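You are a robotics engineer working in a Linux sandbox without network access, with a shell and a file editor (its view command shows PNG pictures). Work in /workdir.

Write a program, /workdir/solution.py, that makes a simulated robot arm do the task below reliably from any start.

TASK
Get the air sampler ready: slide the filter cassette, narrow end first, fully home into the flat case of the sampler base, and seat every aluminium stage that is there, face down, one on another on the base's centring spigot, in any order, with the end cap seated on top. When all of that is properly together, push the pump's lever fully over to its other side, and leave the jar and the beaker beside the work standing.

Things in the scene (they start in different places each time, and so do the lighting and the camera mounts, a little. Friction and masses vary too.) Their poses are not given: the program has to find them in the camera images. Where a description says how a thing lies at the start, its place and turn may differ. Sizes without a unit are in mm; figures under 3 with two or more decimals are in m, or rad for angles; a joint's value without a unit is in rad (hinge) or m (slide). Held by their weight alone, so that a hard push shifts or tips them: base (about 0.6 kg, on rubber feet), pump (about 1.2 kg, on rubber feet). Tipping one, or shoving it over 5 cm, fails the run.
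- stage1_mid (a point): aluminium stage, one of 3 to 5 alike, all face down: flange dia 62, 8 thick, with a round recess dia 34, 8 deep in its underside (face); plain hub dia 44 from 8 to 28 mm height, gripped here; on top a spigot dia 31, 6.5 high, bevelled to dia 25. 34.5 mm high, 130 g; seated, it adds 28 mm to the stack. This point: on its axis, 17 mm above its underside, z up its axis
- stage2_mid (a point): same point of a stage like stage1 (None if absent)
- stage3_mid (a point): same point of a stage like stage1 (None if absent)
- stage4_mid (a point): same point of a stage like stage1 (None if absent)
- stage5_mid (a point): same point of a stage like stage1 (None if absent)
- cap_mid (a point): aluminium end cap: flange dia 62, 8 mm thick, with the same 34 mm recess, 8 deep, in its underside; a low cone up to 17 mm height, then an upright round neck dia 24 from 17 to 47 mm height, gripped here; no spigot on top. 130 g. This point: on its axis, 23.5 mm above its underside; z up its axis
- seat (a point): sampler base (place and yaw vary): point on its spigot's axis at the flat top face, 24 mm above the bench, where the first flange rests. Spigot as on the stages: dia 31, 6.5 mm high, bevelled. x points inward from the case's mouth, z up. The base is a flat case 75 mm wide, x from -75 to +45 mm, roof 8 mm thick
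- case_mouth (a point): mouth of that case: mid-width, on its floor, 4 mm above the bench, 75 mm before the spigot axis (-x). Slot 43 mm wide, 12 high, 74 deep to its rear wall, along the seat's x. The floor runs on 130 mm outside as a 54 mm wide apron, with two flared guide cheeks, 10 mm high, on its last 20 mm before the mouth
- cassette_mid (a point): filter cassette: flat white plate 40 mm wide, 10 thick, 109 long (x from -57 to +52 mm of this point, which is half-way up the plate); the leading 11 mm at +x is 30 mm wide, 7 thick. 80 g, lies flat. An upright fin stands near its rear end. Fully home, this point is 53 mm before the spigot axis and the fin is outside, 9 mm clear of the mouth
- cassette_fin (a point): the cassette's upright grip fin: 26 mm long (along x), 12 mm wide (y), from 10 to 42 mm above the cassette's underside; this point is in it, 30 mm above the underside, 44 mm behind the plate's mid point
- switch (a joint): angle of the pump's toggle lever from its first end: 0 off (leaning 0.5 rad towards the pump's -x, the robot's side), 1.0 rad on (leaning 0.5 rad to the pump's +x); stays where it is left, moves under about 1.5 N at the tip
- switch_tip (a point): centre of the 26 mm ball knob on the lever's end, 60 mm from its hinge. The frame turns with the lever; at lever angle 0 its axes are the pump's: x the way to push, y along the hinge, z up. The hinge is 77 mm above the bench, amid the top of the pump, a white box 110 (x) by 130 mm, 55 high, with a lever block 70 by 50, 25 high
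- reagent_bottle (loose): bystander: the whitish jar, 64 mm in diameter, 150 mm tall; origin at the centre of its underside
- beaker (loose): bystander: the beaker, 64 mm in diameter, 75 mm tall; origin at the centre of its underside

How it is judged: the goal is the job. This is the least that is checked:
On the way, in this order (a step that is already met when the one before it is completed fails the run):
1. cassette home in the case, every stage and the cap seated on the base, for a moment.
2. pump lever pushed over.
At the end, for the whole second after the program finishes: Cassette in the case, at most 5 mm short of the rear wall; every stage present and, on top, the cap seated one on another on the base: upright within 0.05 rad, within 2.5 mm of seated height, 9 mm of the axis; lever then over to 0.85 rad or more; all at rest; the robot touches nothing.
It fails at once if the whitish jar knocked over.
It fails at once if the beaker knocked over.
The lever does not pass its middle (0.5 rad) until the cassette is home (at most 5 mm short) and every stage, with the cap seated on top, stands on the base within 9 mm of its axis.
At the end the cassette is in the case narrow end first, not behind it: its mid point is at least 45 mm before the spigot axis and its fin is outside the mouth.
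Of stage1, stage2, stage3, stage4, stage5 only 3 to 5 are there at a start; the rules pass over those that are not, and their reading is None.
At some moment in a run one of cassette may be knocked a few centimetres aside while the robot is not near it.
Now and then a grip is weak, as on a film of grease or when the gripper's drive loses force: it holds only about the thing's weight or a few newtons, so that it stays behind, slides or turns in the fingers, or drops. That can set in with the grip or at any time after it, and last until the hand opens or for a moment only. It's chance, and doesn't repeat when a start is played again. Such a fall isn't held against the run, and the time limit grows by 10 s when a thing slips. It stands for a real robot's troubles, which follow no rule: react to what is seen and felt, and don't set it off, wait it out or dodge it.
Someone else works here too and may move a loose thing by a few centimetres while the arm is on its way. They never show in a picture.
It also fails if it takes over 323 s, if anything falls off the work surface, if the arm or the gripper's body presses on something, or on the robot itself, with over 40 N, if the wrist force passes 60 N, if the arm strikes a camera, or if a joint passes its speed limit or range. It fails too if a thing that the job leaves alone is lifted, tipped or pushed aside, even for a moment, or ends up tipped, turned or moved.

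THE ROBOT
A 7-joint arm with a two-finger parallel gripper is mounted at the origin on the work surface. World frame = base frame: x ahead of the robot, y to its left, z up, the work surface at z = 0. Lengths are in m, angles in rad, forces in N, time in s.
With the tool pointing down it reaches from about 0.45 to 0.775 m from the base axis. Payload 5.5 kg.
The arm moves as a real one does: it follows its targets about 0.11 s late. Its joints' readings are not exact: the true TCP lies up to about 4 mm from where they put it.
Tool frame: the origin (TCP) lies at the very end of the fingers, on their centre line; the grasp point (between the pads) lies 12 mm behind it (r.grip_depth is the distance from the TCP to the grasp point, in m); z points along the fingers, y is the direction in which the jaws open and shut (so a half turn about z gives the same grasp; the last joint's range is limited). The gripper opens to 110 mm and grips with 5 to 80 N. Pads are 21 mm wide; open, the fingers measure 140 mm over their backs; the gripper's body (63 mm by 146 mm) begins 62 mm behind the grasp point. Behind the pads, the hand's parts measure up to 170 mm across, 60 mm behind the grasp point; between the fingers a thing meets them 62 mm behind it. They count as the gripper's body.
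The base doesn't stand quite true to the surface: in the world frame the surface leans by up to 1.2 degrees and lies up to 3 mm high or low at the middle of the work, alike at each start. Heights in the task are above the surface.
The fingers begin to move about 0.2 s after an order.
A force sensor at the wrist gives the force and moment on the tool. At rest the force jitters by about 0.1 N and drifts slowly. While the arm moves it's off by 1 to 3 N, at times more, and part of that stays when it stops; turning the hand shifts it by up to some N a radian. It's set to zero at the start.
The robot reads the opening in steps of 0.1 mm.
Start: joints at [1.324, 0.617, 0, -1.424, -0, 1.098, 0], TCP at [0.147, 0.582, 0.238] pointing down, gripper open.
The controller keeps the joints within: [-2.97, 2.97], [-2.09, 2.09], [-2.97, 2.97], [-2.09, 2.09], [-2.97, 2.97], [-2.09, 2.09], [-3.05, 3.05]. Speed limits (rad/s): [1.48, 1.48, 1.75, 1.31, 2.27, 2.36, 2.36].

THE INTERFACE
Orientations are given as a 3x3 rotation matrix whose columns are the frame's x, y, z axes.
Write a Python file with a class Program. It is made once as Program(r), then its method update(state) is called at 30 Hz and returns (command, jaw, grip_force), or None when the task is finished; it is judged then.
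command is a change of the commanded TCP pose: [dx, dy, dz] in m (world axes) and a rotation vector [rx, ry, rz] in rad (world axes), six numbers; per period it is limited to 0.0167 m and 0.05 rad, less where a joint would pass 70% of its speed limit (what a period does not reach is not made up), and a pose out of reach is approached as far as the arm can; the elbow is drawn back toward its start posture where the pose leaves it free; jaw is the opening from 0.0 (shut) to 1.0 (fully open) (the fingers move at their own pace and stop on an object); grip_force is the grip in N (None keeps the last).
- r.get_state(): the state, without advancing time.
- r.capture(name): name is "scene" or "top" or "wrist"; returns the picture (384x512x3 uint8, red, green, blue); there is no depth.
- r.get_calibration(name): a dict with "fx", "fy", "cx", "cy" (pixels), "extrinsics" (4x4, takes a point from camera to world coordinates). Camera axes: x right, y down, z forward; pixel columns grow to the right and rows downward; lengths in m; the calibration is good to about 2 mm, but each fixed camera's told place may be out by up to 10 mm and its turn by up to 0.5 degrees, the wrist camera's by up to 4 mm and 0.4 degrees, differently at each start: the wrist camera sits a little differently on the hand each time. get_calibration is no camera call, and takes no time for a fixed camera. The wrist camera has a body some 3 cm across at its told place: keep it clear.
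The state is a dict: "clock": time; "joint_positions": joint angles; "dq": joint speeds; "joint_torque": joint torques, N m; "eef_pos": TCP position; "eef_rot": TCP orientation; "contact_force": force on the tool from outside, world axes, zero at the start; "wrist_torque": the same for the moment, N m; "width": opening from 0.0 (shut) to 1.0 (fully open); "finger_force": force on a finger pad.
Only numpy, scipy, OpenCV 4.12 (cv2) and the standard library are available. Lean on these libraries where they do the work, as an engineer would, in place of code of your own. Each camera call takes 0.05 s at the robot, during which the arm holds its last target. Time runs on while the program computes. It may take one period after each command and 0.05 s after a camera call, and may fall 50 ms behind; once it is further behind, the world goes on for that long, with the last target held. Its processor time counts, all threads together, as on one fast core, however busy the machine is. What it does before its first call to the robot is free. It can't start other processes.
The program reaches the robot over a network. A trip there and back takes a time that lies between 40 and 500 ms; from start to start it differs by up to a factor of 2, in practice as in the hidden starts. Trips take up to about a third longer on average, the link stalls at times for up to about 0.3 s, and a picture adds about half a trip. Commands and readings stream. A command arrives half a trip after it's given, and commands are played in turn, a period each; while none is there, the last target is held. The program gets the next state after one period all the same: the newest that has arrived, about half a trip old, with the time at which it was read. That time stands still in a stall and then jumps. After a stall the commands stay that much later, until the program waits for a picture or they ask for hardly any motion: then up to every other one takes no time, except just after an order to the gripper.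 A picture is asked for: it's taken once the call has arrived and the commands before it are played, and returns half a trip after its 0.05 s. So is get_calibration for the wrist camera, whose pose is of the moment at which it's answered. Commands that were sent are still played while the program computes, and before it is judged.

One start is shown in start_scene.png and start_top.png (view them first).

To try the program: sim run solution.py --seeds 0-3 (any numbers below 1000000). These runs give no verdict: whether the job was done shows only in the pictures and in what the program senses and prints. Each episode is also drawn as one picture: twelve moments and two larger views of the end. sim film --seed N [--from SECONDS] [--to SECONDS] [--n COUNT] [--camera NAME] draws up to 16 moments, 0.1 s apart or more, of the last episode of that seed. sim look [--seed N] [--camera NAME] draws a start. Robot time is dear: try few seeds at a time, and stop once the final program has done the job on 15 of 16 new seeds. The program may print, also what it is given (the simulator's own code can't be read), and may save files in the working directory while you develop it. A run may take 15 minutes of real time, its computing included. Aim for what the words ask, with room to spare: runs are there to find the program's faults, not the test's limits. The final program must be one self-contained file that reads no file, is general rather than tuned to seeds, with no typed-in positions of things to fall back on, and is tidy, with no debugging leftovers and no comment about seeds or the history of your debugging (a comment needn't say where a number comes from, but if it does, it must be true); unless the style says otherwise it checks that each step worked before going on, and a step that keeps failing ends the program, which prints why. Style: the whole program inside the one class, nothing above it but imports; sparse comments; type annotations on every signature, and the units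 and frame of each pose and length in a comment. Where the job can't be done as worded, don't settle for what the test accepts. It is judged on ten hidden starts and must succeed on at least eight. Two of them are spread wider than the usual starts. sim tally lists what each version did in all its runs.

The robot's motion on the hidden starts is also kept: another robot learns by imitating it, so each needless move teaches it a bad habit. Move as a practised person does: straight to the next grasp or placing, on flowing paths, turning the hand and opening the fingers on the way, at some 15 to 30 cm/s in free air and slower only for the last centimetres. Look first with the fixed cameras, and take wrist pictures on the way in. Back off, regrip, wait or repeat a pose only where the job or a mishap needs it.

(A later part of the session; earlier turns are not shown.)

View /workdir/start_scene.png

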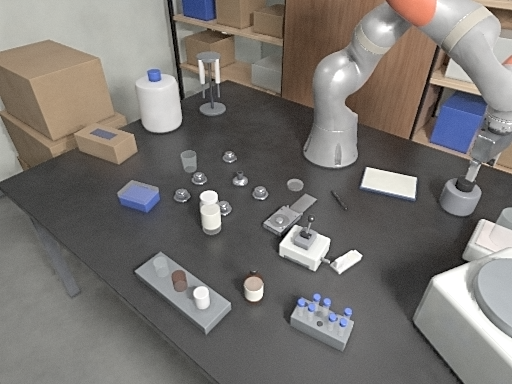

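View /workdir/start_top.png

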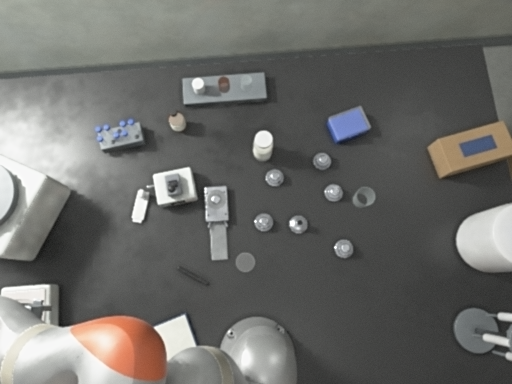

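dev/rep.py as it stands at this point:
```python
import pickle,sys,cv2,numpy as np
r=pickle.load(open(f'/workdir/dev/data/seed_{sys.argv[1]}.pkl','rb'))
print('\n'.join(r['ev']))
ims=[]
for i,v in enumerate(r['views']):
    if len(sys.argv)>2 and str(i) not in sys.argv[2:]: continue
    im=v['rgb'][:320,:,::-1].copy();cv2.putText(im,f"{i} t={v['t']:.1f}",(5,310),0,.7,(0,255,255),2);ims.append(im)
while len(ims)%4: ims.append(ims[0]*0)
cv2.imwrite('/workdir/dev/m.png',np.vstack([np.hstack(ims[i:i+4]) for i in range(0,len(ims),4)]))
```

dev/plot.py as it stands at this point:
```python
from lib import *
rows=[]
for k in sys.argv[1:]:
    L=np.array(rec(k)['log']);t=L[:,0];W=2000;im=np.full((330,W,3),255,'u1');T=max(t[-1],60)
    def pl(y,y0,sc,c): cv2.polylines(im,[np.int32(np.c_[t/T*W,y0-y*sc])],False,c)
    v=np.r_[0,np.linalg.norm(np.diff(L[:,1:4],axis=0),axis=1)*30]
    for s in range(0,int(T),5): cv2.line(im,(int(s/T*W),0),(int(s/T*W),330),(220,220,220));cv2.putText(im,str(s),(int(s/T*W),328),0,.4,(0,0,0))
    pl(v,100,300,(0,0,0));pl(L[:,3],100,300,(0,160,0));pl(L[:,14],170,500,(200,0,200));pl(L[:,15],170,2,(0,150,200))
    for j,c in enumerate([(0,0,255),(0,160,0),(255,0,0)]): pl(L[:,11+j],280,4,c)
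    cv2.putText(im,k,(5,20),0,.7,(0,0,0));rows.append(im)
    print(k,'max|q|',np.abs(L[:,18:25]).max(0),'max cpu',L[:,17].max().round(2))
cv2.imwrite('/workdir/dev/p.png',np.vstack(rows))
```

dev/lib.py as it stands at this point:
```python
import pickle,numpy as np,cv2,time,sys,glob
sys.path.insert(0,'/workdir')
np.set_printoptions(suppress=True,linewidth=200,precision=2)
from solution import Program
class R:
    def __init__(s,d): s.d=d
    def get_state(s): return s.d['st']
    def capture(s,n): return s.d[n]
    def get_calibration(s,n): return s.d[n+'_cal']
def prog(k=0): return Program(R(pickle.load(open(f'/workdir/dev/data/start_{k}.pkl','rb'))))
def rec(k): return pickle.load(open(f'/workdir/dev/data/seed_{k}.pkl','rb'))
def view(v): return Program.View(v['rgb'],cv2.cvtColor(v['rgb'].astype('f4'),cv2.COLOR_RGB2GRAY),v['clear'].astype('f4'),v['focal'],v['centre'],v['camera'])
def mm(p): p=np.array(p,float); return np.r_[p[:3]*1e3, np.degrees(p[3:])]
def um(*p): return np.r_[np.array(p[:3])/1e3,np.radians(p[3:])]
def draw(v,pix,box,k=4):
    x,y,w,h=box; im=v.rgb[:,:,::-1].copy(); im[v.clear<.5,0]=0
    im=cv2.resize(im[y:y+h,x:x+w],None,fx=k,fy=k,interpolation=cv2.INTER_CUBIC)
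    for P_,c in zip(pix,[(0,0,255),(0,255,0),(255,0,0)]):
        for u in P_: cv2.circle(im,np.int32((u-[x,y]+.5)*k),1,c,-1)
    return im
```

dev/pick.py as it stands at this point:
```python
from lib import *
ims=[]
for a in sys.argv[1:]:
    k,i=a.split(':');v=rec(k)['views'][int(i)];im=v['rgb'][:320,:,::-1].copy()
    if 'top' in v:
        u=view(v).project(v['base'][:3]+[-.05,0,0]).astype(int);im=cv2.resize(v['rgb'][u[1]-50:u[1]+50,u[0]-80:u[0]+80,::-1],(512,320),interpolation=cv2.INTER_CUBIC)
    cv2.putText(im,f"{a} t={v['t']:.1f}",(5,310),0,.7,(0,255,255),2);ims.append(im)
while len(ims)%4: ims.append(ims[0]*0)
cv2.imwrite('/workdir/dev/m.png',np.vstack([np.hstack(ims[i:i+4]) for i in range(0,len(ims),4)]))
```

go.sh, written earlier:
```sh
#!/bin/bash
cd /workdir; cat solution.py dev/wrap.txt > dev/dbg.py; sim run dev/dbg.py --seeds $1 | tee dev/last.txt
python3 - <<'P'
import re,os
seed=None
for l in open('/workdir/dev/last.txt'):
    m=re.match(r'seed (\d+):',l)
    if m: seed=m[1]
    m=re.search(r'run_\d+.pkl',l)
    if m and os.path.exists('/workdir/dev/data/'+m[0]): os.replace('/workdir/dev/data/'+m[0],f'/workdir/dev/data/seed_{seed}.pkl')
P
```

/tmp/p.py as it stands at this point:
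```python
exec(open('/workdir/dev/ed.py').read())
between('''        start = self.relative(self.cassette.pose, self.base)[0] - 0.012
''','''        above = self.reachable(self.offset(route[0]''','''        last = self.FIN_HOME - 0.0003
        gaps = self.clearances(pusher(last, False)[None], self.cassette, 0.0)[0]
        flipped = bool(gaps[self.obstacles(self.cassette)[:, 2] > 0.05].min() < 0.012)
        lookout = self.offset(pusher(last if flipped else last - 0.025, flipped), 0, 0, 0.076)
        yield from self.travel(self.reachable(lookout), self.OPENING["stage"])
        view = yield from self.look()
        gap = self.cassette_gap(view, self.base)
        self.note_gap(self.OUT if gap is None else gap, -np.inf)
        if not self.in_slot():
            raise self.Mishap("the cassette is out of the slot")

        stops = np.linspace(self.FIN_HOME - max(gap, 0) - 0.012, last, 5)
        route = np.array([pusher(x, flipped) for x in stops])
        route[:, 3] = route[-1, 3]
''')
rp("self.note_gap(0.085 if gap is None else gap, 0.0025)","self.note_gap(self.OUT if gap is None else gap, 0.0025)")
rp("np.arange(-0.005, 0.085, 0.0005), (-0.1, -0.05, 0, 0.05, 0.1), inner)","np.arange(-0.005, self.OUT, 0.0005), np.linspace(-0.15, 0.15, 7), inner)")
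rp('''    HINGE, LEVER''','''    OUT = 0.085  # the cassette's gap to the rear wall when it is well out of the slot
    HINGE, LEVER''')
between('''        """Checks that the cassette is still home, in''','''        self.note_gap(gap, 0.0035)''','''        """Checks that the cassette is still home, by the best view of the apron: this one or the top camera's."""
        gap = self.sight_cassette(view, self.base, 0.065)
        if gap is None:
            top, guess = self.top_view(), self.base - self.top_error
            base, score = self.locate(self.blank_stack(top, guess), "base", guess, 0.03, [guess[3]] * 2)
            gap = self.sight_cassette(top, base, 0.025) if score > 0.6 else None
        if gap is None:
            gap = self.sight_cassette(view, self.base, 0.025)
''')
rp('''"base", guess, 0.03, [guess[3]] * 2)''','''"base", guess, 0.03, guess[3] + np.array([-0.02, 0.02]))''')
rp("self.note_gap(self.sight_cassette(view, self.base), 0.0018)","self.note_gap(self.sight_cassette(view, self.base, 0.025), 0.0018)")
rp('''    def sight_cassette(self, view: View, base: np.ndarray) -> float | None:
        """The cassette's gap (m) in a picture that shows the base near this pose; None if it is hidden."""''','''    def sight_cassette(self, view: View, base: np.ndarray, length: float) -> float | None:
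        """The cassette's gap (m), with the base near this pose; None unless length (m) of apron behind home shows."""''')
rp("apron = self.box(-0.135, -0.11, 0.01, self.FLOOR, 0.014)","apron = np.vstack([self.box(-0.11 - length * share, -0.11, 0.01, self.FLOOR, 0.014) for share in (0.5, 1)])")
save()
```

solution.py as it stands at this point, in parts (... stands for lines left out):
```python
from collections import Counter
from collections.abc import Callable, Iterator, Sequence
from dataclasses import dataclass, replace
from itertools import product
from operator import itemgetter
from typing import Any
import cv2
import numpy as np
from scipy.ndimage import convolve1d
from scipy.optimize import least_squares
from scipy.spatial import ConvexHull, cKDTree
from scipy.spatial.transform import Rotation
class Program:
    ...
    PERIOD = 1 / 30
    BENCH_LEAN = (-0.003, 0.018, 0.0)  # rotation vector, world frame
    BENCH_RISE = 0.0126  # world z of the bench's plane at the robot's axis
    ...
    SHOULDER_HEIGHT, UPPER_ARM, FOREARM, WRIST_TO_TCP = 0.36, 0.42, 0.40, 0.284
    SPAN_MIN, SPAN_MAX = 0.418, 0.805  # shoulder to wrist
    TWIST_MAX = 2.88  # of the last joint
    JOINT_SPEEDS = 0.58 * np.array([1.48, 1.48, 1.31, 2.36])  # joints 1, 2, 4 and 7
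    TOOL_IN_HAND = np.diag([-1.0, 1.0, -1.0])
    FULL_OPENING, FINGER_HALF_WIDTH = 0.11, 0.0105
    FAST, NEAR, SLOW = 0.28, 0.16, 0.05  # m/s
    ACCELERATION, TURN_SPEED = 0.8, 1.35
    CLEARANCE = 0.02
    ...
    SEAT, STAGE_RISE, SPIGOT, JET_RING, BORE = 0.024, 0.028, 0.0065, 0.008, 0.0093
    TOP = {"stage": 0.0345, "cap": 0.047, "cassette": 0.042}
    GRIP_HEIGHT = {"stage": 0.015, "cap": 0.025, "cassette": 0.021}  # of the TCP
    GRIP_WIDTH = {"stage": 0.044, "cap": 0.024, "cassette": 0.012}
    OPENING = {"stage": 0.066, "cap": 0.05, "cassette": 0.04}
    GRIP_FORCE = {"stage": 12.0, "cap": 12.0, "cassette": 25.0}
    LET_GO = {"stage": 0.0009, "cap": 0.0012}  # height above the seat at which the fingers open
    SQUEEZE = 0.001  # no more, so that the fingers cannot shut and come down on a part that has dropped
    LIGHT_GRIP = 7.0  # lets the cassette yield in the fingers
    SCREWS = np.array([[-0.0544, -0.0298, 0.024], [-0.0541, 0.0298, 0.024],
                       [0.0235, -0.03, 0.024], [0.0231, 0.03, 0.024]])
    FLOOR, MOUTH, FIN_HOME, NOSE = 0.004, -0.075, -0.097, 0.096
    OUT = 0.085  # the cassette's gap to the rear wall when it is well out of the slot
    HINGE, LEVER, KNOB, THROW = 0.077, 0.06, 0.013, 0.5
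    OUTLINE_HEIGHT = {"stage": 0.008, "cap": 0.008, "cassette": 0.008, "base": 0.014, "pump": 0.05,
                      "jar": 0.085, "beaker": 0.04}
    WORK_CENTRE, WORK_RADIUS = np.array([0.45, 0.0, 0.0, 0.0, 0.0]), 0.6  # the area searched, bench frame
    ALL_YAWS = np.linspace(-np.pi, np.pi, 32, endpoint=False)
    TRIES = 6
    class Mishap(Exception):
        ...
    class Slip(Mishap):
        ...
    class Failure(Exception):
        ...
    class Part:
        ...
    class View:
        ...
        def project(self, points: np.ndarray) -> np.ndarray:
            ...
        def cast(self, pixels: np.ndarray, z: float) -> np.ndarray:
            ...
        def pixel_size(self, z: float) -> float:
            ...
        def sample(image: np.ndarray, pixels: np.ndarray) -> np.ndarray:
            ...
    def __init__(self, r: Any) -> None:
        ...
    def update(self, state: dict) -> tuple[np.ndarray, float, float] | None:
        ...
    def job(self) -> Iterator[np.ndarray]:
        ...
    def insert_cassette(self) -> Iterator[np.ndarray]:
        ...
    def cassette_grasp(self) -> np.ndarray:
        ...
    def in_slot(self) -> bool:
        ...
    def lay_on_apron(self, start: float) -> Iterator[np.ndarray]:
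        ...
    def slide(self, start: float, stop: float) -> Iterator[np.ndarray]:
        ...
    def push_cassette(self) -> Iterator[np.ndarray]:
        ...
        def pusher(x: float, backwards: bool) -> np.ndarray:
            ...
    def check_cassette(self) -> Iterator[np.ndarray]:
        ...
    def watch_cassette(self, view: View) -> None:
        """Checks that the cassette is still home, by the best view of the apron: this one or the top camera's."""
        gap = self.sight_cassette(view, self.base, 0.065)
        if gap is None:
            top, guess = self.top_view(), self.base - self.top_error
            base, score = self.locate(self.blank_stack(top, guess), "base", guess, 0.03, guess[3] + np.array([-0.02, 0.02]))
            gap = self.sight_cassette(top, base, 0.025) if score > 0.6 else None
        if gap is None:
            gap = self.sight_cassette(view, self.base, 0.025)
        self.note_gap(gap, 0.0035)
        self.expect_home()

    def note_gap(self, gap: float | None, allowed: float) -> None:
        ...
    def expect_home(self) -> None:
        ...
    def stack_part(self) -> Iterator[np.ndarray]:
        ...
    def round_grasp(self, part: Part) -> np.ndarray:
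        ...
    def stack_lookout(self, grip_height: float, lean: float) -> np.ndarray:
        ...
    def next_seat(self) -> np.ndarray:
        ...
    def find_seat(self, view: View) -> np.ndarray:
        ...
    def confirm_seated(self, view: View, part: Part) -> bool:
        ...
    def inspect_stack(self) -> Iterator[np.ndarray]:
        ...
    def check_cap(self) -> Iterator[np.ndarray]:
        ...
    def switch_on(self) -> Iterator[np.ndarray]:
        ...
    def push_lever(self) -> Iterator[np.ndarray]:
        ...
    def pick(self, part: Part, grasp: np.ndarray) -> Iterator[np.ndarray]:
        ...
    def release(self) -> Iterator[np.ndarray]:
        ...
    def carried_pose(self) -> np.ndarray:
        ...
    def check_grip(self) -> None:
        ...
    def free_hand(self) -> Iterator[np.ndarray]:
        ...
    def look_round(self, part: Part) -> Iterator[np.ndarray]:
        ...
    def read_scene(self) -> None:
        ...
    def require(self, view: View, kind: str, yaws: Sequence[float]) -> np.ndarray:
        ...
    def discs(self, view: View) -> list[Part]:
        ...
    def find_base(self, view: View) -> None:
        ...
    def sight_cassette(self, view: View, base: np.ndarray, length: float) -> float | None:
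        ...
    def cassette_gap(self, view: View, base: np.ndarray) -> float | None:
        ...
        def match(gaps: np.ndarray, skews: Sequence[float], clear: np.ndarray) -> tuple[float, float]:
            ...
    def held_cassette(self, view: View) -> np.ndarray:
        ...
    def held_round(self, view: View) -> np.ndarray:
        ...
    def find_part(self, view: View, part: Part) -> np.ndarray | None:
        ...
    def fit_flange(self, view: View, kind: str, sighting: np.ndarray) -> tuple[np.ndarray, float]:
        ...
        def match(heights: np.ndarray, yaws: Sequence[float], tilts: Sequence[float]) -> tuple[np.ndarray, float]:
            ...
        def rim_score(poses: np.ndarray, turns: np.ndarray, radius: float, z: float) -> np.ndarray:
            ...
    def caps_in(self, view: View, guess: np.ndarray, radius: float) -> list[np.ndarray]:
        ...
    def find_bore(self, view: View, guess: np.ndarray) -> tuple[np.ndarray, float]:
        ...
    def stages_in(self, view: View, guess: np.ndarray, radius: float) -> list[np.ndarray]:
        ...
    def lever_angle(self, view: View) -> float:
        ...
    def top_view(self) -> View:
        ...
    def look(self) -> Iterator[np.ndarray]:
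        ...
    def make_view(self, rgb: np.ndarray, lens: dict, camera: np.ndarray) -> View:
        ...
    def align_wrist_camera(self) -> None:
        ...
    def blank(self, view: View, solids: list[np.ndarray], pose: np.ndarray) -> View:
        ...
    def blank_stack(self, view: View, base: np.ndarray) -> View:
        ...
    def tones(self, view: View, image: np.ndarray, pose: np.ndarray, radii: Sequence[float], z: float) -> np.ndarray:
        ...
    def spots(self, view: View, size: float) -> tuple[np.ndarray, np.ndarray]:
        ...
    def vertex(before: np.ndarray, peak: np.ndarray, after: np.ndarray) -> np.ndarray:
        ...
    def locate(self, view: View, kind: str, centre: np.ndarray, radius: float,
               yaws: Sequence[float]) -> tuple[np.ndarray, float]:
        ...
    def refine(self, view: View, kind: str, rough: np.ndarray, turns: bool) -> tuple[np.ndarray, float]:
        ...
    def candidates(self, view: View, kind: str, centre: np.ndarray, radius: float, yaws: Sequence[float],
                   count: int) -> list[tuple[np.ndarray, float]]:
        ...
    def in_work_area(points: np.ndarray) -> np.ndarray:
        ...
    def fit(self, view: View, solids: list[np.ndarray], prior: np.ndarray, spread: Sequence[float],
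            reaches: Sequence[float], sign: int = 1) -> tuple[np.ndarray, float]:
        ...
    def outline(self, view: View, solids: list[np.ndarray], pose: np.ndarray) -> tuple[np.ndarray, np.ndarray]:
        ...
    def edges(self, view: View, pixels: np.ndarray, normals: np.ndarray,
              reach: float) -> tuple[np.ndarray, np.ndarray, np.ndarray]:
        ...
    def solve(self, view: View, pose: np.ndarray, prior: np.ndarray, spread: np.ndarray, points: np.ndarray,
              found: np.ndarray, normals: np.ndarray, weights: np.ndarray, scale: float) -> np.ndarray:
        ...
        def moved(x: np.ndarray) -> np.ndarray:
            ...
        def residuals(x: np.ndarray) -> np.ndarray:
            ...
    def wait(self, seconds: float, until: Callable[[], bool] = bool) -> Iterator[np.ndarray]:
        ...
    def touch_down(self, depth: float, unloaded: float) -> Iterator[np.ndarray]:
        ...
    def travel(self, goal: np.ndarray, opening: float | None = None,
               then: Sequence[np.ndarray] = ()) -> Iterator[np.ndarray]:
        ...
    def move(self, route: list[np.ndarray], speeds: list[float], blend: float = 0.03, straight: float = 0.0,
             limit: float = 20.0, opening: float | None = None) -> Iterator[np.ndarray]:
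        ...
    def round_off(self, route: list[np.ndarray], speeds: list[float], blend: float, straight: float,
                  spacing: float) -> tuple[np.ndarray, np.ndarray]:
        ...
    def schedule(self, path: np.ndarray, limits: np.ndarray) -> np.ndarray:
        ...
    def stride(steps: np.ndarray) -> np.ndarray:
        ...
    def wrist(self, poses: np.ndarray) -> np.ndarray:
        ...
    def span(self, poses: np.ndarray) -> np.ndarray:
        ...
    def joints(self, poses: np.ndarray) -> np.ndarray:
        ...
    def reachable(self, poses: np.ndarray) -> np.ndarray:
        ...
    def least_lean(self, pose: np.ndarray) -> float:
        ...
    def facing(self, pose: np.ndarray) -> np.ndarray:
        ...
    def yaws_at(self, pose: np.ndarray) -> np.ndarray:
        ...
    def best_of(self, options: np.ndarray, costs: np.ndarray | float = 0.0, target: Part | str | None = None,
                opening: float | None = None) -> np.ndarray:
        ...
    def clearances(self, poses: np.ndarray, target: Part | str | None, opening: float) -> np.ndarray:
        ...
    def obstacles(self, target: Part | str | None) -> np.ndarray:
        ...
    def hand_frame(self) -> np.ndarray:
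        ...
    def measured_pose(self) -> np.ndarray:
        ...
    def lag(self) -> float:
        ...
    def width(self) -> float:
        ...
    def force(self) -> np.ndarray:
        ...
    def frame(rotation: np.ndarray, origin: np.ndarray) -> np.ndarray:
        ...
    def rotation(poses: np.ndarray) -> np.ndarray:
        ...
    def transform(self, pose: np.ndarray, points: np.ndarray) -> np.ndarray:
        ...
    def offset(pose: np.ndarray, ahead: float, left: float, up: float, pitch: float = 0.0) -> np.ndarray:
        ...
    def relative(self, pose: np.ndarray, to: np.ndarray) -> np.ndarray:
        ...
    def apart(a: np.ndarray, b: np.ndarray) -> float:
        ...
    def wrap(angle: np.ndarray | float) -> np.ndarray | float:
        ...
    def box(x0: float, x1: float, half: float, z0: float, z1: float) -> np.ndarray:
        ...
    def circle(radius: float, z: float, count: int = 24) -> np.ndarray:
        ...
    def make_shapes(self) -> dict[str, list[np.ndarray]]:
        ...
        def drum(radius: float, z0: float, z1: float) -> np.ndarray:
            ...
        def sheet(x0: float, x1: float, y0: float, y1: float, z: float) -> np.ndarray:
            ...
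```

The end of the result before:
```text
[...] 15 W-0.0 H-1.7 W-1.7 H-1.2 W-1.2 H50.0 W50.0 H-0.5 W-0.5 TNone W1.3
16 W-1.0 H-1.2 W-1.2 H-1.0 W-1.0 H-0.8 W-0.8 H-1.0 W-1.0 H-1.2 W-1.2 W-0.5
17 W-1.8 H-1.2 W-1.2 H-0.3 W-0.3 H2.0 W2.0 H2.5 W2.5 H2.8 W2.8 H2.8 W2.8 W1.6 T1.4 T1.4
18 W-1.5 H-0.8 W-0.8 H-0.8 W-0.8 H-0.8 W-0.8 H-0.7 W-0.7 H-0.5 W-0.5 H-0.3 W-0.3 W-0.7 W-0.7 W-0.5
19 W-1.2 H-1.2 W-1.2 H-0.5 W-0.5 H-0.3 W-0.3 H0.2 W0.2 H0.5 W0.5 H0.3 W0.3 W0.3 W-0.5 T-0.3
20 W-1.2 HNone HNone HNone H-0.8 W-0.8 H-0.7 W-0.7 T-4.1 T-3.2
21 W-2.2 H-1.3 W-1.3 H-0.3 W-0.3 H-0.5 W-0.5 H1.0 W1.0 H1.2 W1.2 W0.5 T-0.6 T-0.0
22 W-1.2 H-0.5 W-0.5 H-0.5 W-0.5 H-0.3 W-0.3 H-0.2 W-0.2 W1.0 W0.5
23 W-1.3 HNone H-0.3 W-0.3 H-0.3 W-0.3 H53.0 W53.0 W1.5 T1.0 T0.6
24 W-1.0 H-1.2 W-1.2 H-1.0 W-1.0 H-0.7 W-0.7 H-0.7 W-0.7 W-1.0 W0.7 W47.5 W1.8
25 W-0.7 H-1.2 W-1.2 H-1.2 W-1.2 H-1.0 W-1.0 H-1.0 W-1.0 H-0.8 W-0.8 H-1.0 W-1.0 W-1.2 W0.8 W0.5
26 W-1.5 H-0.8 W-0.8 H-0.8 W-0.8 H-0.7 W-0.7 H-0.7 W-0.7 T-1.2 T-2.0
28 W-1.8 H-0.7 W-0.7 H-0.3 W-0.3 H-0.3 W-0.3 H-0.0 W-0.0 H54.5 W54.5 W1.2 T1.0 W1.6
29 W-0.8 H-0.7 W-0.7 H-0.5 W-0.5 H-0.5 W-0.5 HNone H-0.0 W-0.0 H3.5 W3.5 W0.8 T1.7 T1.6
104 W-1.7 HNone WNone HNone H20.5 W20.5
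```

```bash
cd /workdir && cat > /tmp/p.py <<'P'
exec(open('/workdir/dev/ed.py').read())
rp('''            base, score = self.locate(self.blank_stack(top, guess), "base", guess, 0.03, guess[3] + np.array([-0.02, 0.02]))
''','''            yaws = guess[3] + np.array([-0.02, 0.02])
            base, score = self.locate(self.blank_stack(top, guess), "base", guess, 0.03, yaws)
''')
save()
P
python3 /tmp/p.py; for s in 104 24 28; do dev/go.sh $s-$s | grep -v -e drawn -e run_ -e printed; python3 dev/rep.py $s | grep -A9 PUSH | cut -c1-100; done;  cd dev; python3 plot.py 104 24 28
```

View /workdir/dev/p.png

```text
seed 104: ran (63.08 s, 0.42 s of it while the program computed)
  peaks (forces smoothed over 0.04 s; joint_speed as a share of its limit): {'wrist_N': 15.08, 'joint_speed': 0.58}; upsets: ['cassette knocked at 28.8 s']
    push_cassette: the hand met resistance
    Done: cassette home, 3 stages and the cap seated, pump on
1 run
35.6   PUSH [-118.   -0.    4.    0.    0.]
38.5 look 10 [463.9  46.  100.8  -8.5   0. ] lag [-0. -0.  0.]
38.5   gap 50.5
40.4   MISHAP [474.3  44.4  24.8  -8.5   0. ] [-8.2 -2.8  5.6] 0.5
40.8   release [460.4  46.   25.3  -8.5   0.1] F [ 0.8 -0.2 -0.1]
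40.8   PUSH [-147.5   -0.     4.     0.     0. ]
42.0 look 11 [463.9  46.  100.8  -8.5   0. ] lag [ 0. -0. -0.]
42.0   gap 15.5
46.2 look 12 [ 474.  -338.6   89.9   -8.5    0. ] lag [-0.  0.  0.]
46.2   part cap (array([ 470.5, -339.7,    0.9,    0. ,    0. ]), 'd', array([-3.5, -1.1,  1. ]))
47.5   picked [ 470.5 -339.7   25.9   -8.5    0. ] 23.6
49.6 look 13 [564.7 -30.2 173.8  51.5   0. ] lag [-0. -0. -0.]
49.6   held cap d [0.  0.3 0.1] inhand [  0.    0.3 -24.9]
49.6   seated True [2.2 0.5] axis [2.3 0.7] [array([2.2, 0.5, 0.1])]
49.6   gap 2.3
--
51.2   PUSH [-99.3   0.    4.    0.    0. ]
53.1 look 14 [463.9  46.  100.8  -8.5   0. ] lag [-0. -0.  0.]
53.1   gap 0.2
56.4 look 15 [609.8  24.9 183.8  -8.5   0. ] lag [-0. -0. -0.]
56.4   seated True [ 0.2 -0.5] axis [ 1.9 -0. ] 0.9482159816185679
56.4 top 16
56.4   locate base [597.1  27.7   0.8 -10.6   0. ] 0.09
56.4   gap 1.8
58.4 look 17 [571.5 225.5 159.5   8.8   0. ] lag [-0. -0.  0.]
58.4   locate pump [647.1 236.7   0.8   8.3   0. ] 0.83
seed 24: ran (55.91 s, 0.24 s of it while the program computed)
  peaks (forces smoothed over 0.04 s; joint_speed as a share of its limit): {'wrist_N': 13.4, 'joint_speed': 0.58}; upsets: ['cassette was moved 35 mm at 1.8 s', 'cassette knocked at 43.3 s']
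    switch_on: the cassette is 46 mm short of home
    Done: cassette home, 3 stages and the cap seated, pump on
1 run
43.7   PUSH [-143.5   -0.     4.     0.     0. ]
45.4 look 14 [432.5  91.4 101.1   0.2   0. ] lag [-0.  0.  0.]
45.4   gap 45.5
49.7 look 15 [577.3  91.6 184.1   0.2   0. ] lag [-0. -0. -0.]
49.7   seated True [0.9 0.3] axis [-0.1  0.1] 0.9710350002782463
49.7 top 16
49.7   locate base [582.6  99.7   1.1   0.8   0. ] 0.1
51.5 look 17 [450.  300.1 161.2 -11.2   0. ] lag [ 0. -0.  0.]
51.5   locate pump [523.3 285.7   1.2 -11.1   0. ] 0.84
51.5   lever 0.0 [523.3 285.7   1.2 -11.1   0. ] d [-0.2  0.2 -0.   0.1  0. ]
seed 28: ran (65.53 s, 0.21 s of it while the program computed)
  peaks (forces smoothed over 0.04 s; joint_speed as a share of its limit): {'wrist_N': 15.04, 'joint_speed': 0.58}; upsets: ['cassette knocked at 46.1 s']
    Done: cassette home, 4 stages and the cap seated, pump on
1 run
51.6   PUSH [-151.5   -0.     4.     0.     0. ]
53.8 look 14 [583.3 169.  101.8 169.1   0. ] lag [-0.  0.  0.]
53.8   gap 57.0
58.3 look 15 [702.6 146.7 212.8 169.1   0. ] lag [-0.1  0.  -0.1]
58.3   seated True [ 0.4 -0.3] axis [1.  0.3] 0.9258728885588065
58.3   gap 1.3
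61.2 look 16 [511.2 399.5 159.5  11.6   0. ] lag [ 0. -0.  0.]
61.2   locate pump [587.  414.    2.3  10.7   0. ] 0.86
61.2   lever 0.0 [587.  414.    2.3  10.7   0. ] d [ 2.4 -0.6  2.8 -0.9  0. ]
61.2 top 17
104 max|q| [1.32 0.98 0.42 2.02 0.4  1.1  2.63] max cpu 0.9
24 max|q| [1.32 1.09 0.34 2.05 0.43 1.1  2.21] max cpu 0.8
28 max|q| [1.32 1.14 0.42 1.98 0.42 1.31 2.73] max cpu 1.06
```

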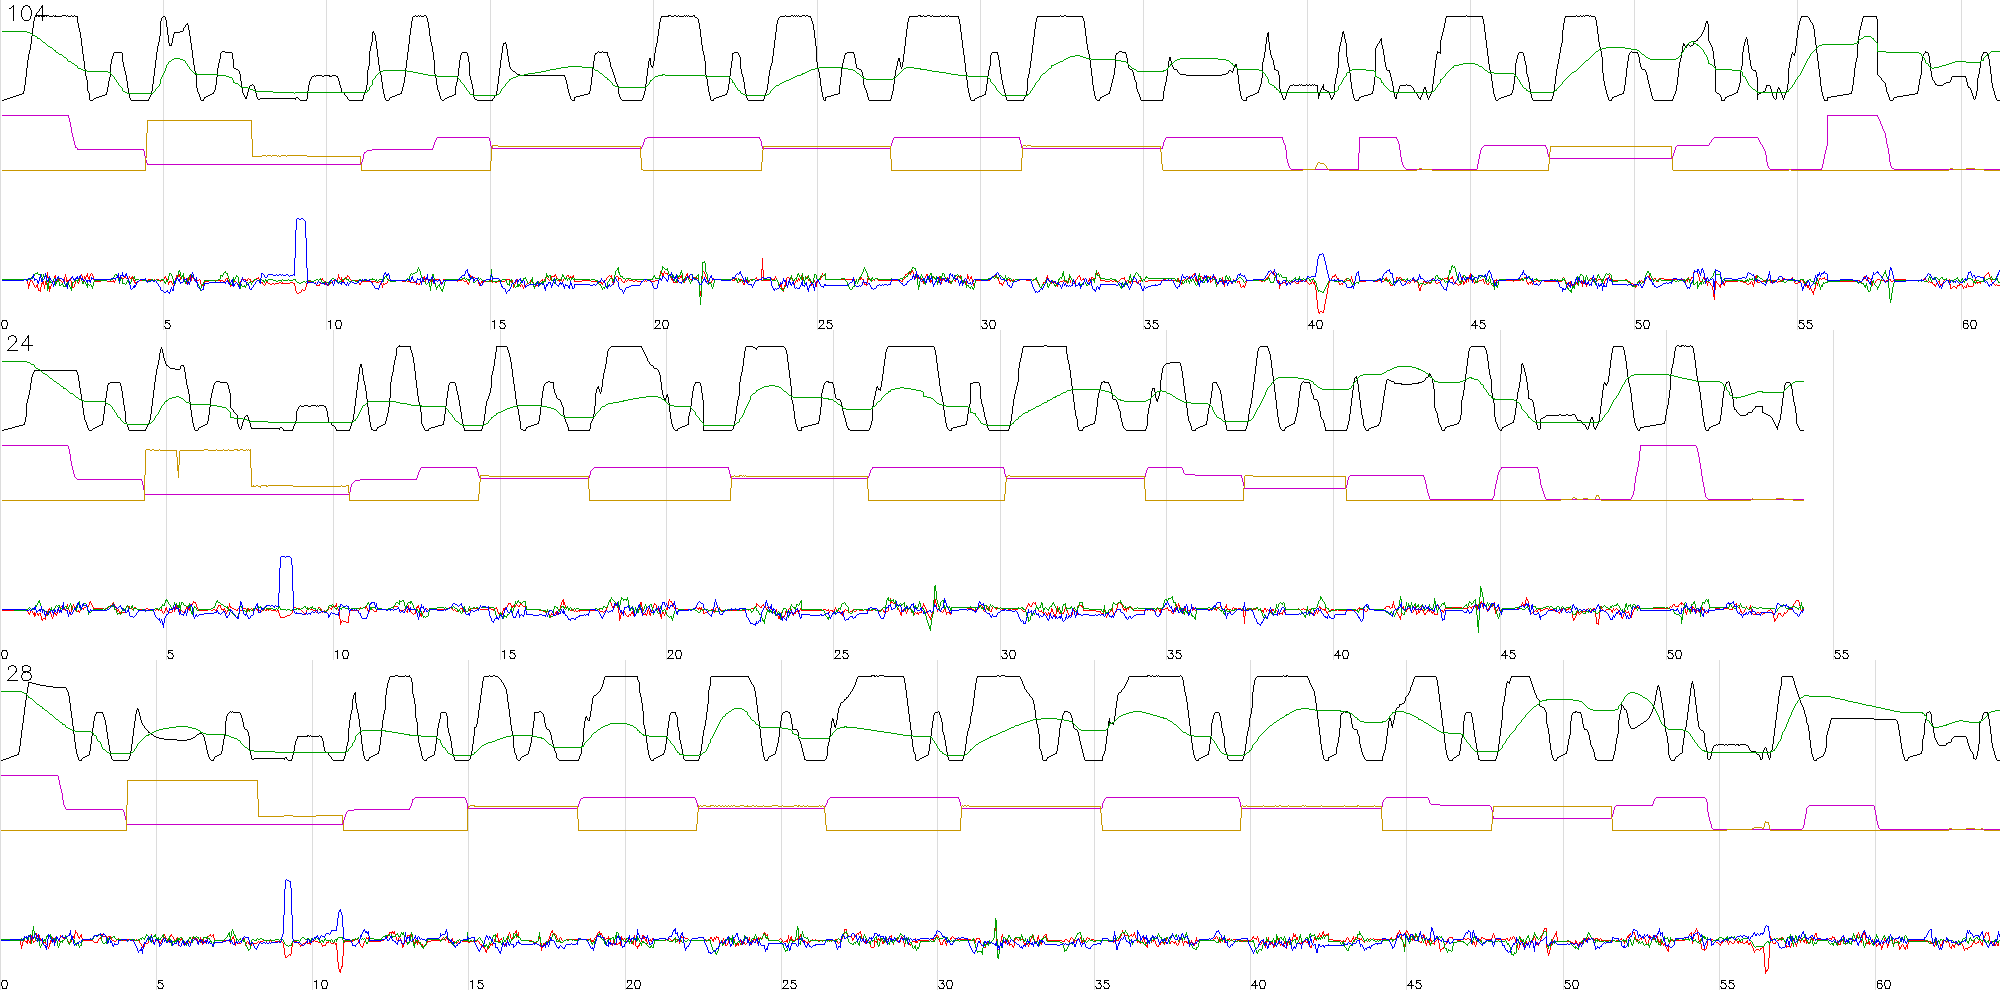

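```bash
cd /workdir/dev; cat > t13.py <<'P'
from lib import *
P=prog()
for k,i,n in ((104,10,3),(104,11,3),(104,14,4),(24,14,4),(28,14,5)):
    V=rec(k)['views'][i];v=view(V);P.base=V['base'];P.top_error[0]=1e-9
    P.stack=[P.Part('stage',P.base+[0,0,.024+.028*q,0,0]) for q in range(n)]
    P.find_base(v);print(k,i,mm(P.relative(P.base,V['base'])),P.cassette_gap(v,P.base)*1e3,P.fit(v,P.shapes['base'],P.base,(.001,.001,.001,.01,0),(3,))[1])
P
python3 t13.py; python3 pick.py 104:10 104:11 104:14 28:14
```

View /workdir/dev/m.png

```text
104 10 [ 0.91 -0.73  0.63 -0.3   0.  ] 50.99999999999996 0.8076083374321669
104 11 [ 2.56 -0.24  1.07 -0.75  0.  ] 17.499999999999982 0.8201495775602645
104 14 [ 2.64 -0.43  0.39 -0.81  0.  ] 2.6999999999999957 0.8154073415656334
24 14 [ 0.76 -0.42  0.24  0.03  0.  ] 46.49999999999996 0.8514697629597209
28 14 [-1.53 -0.85 -0.25  0.02  0.  ] 55.49999999999995 0.7658982765978355
```

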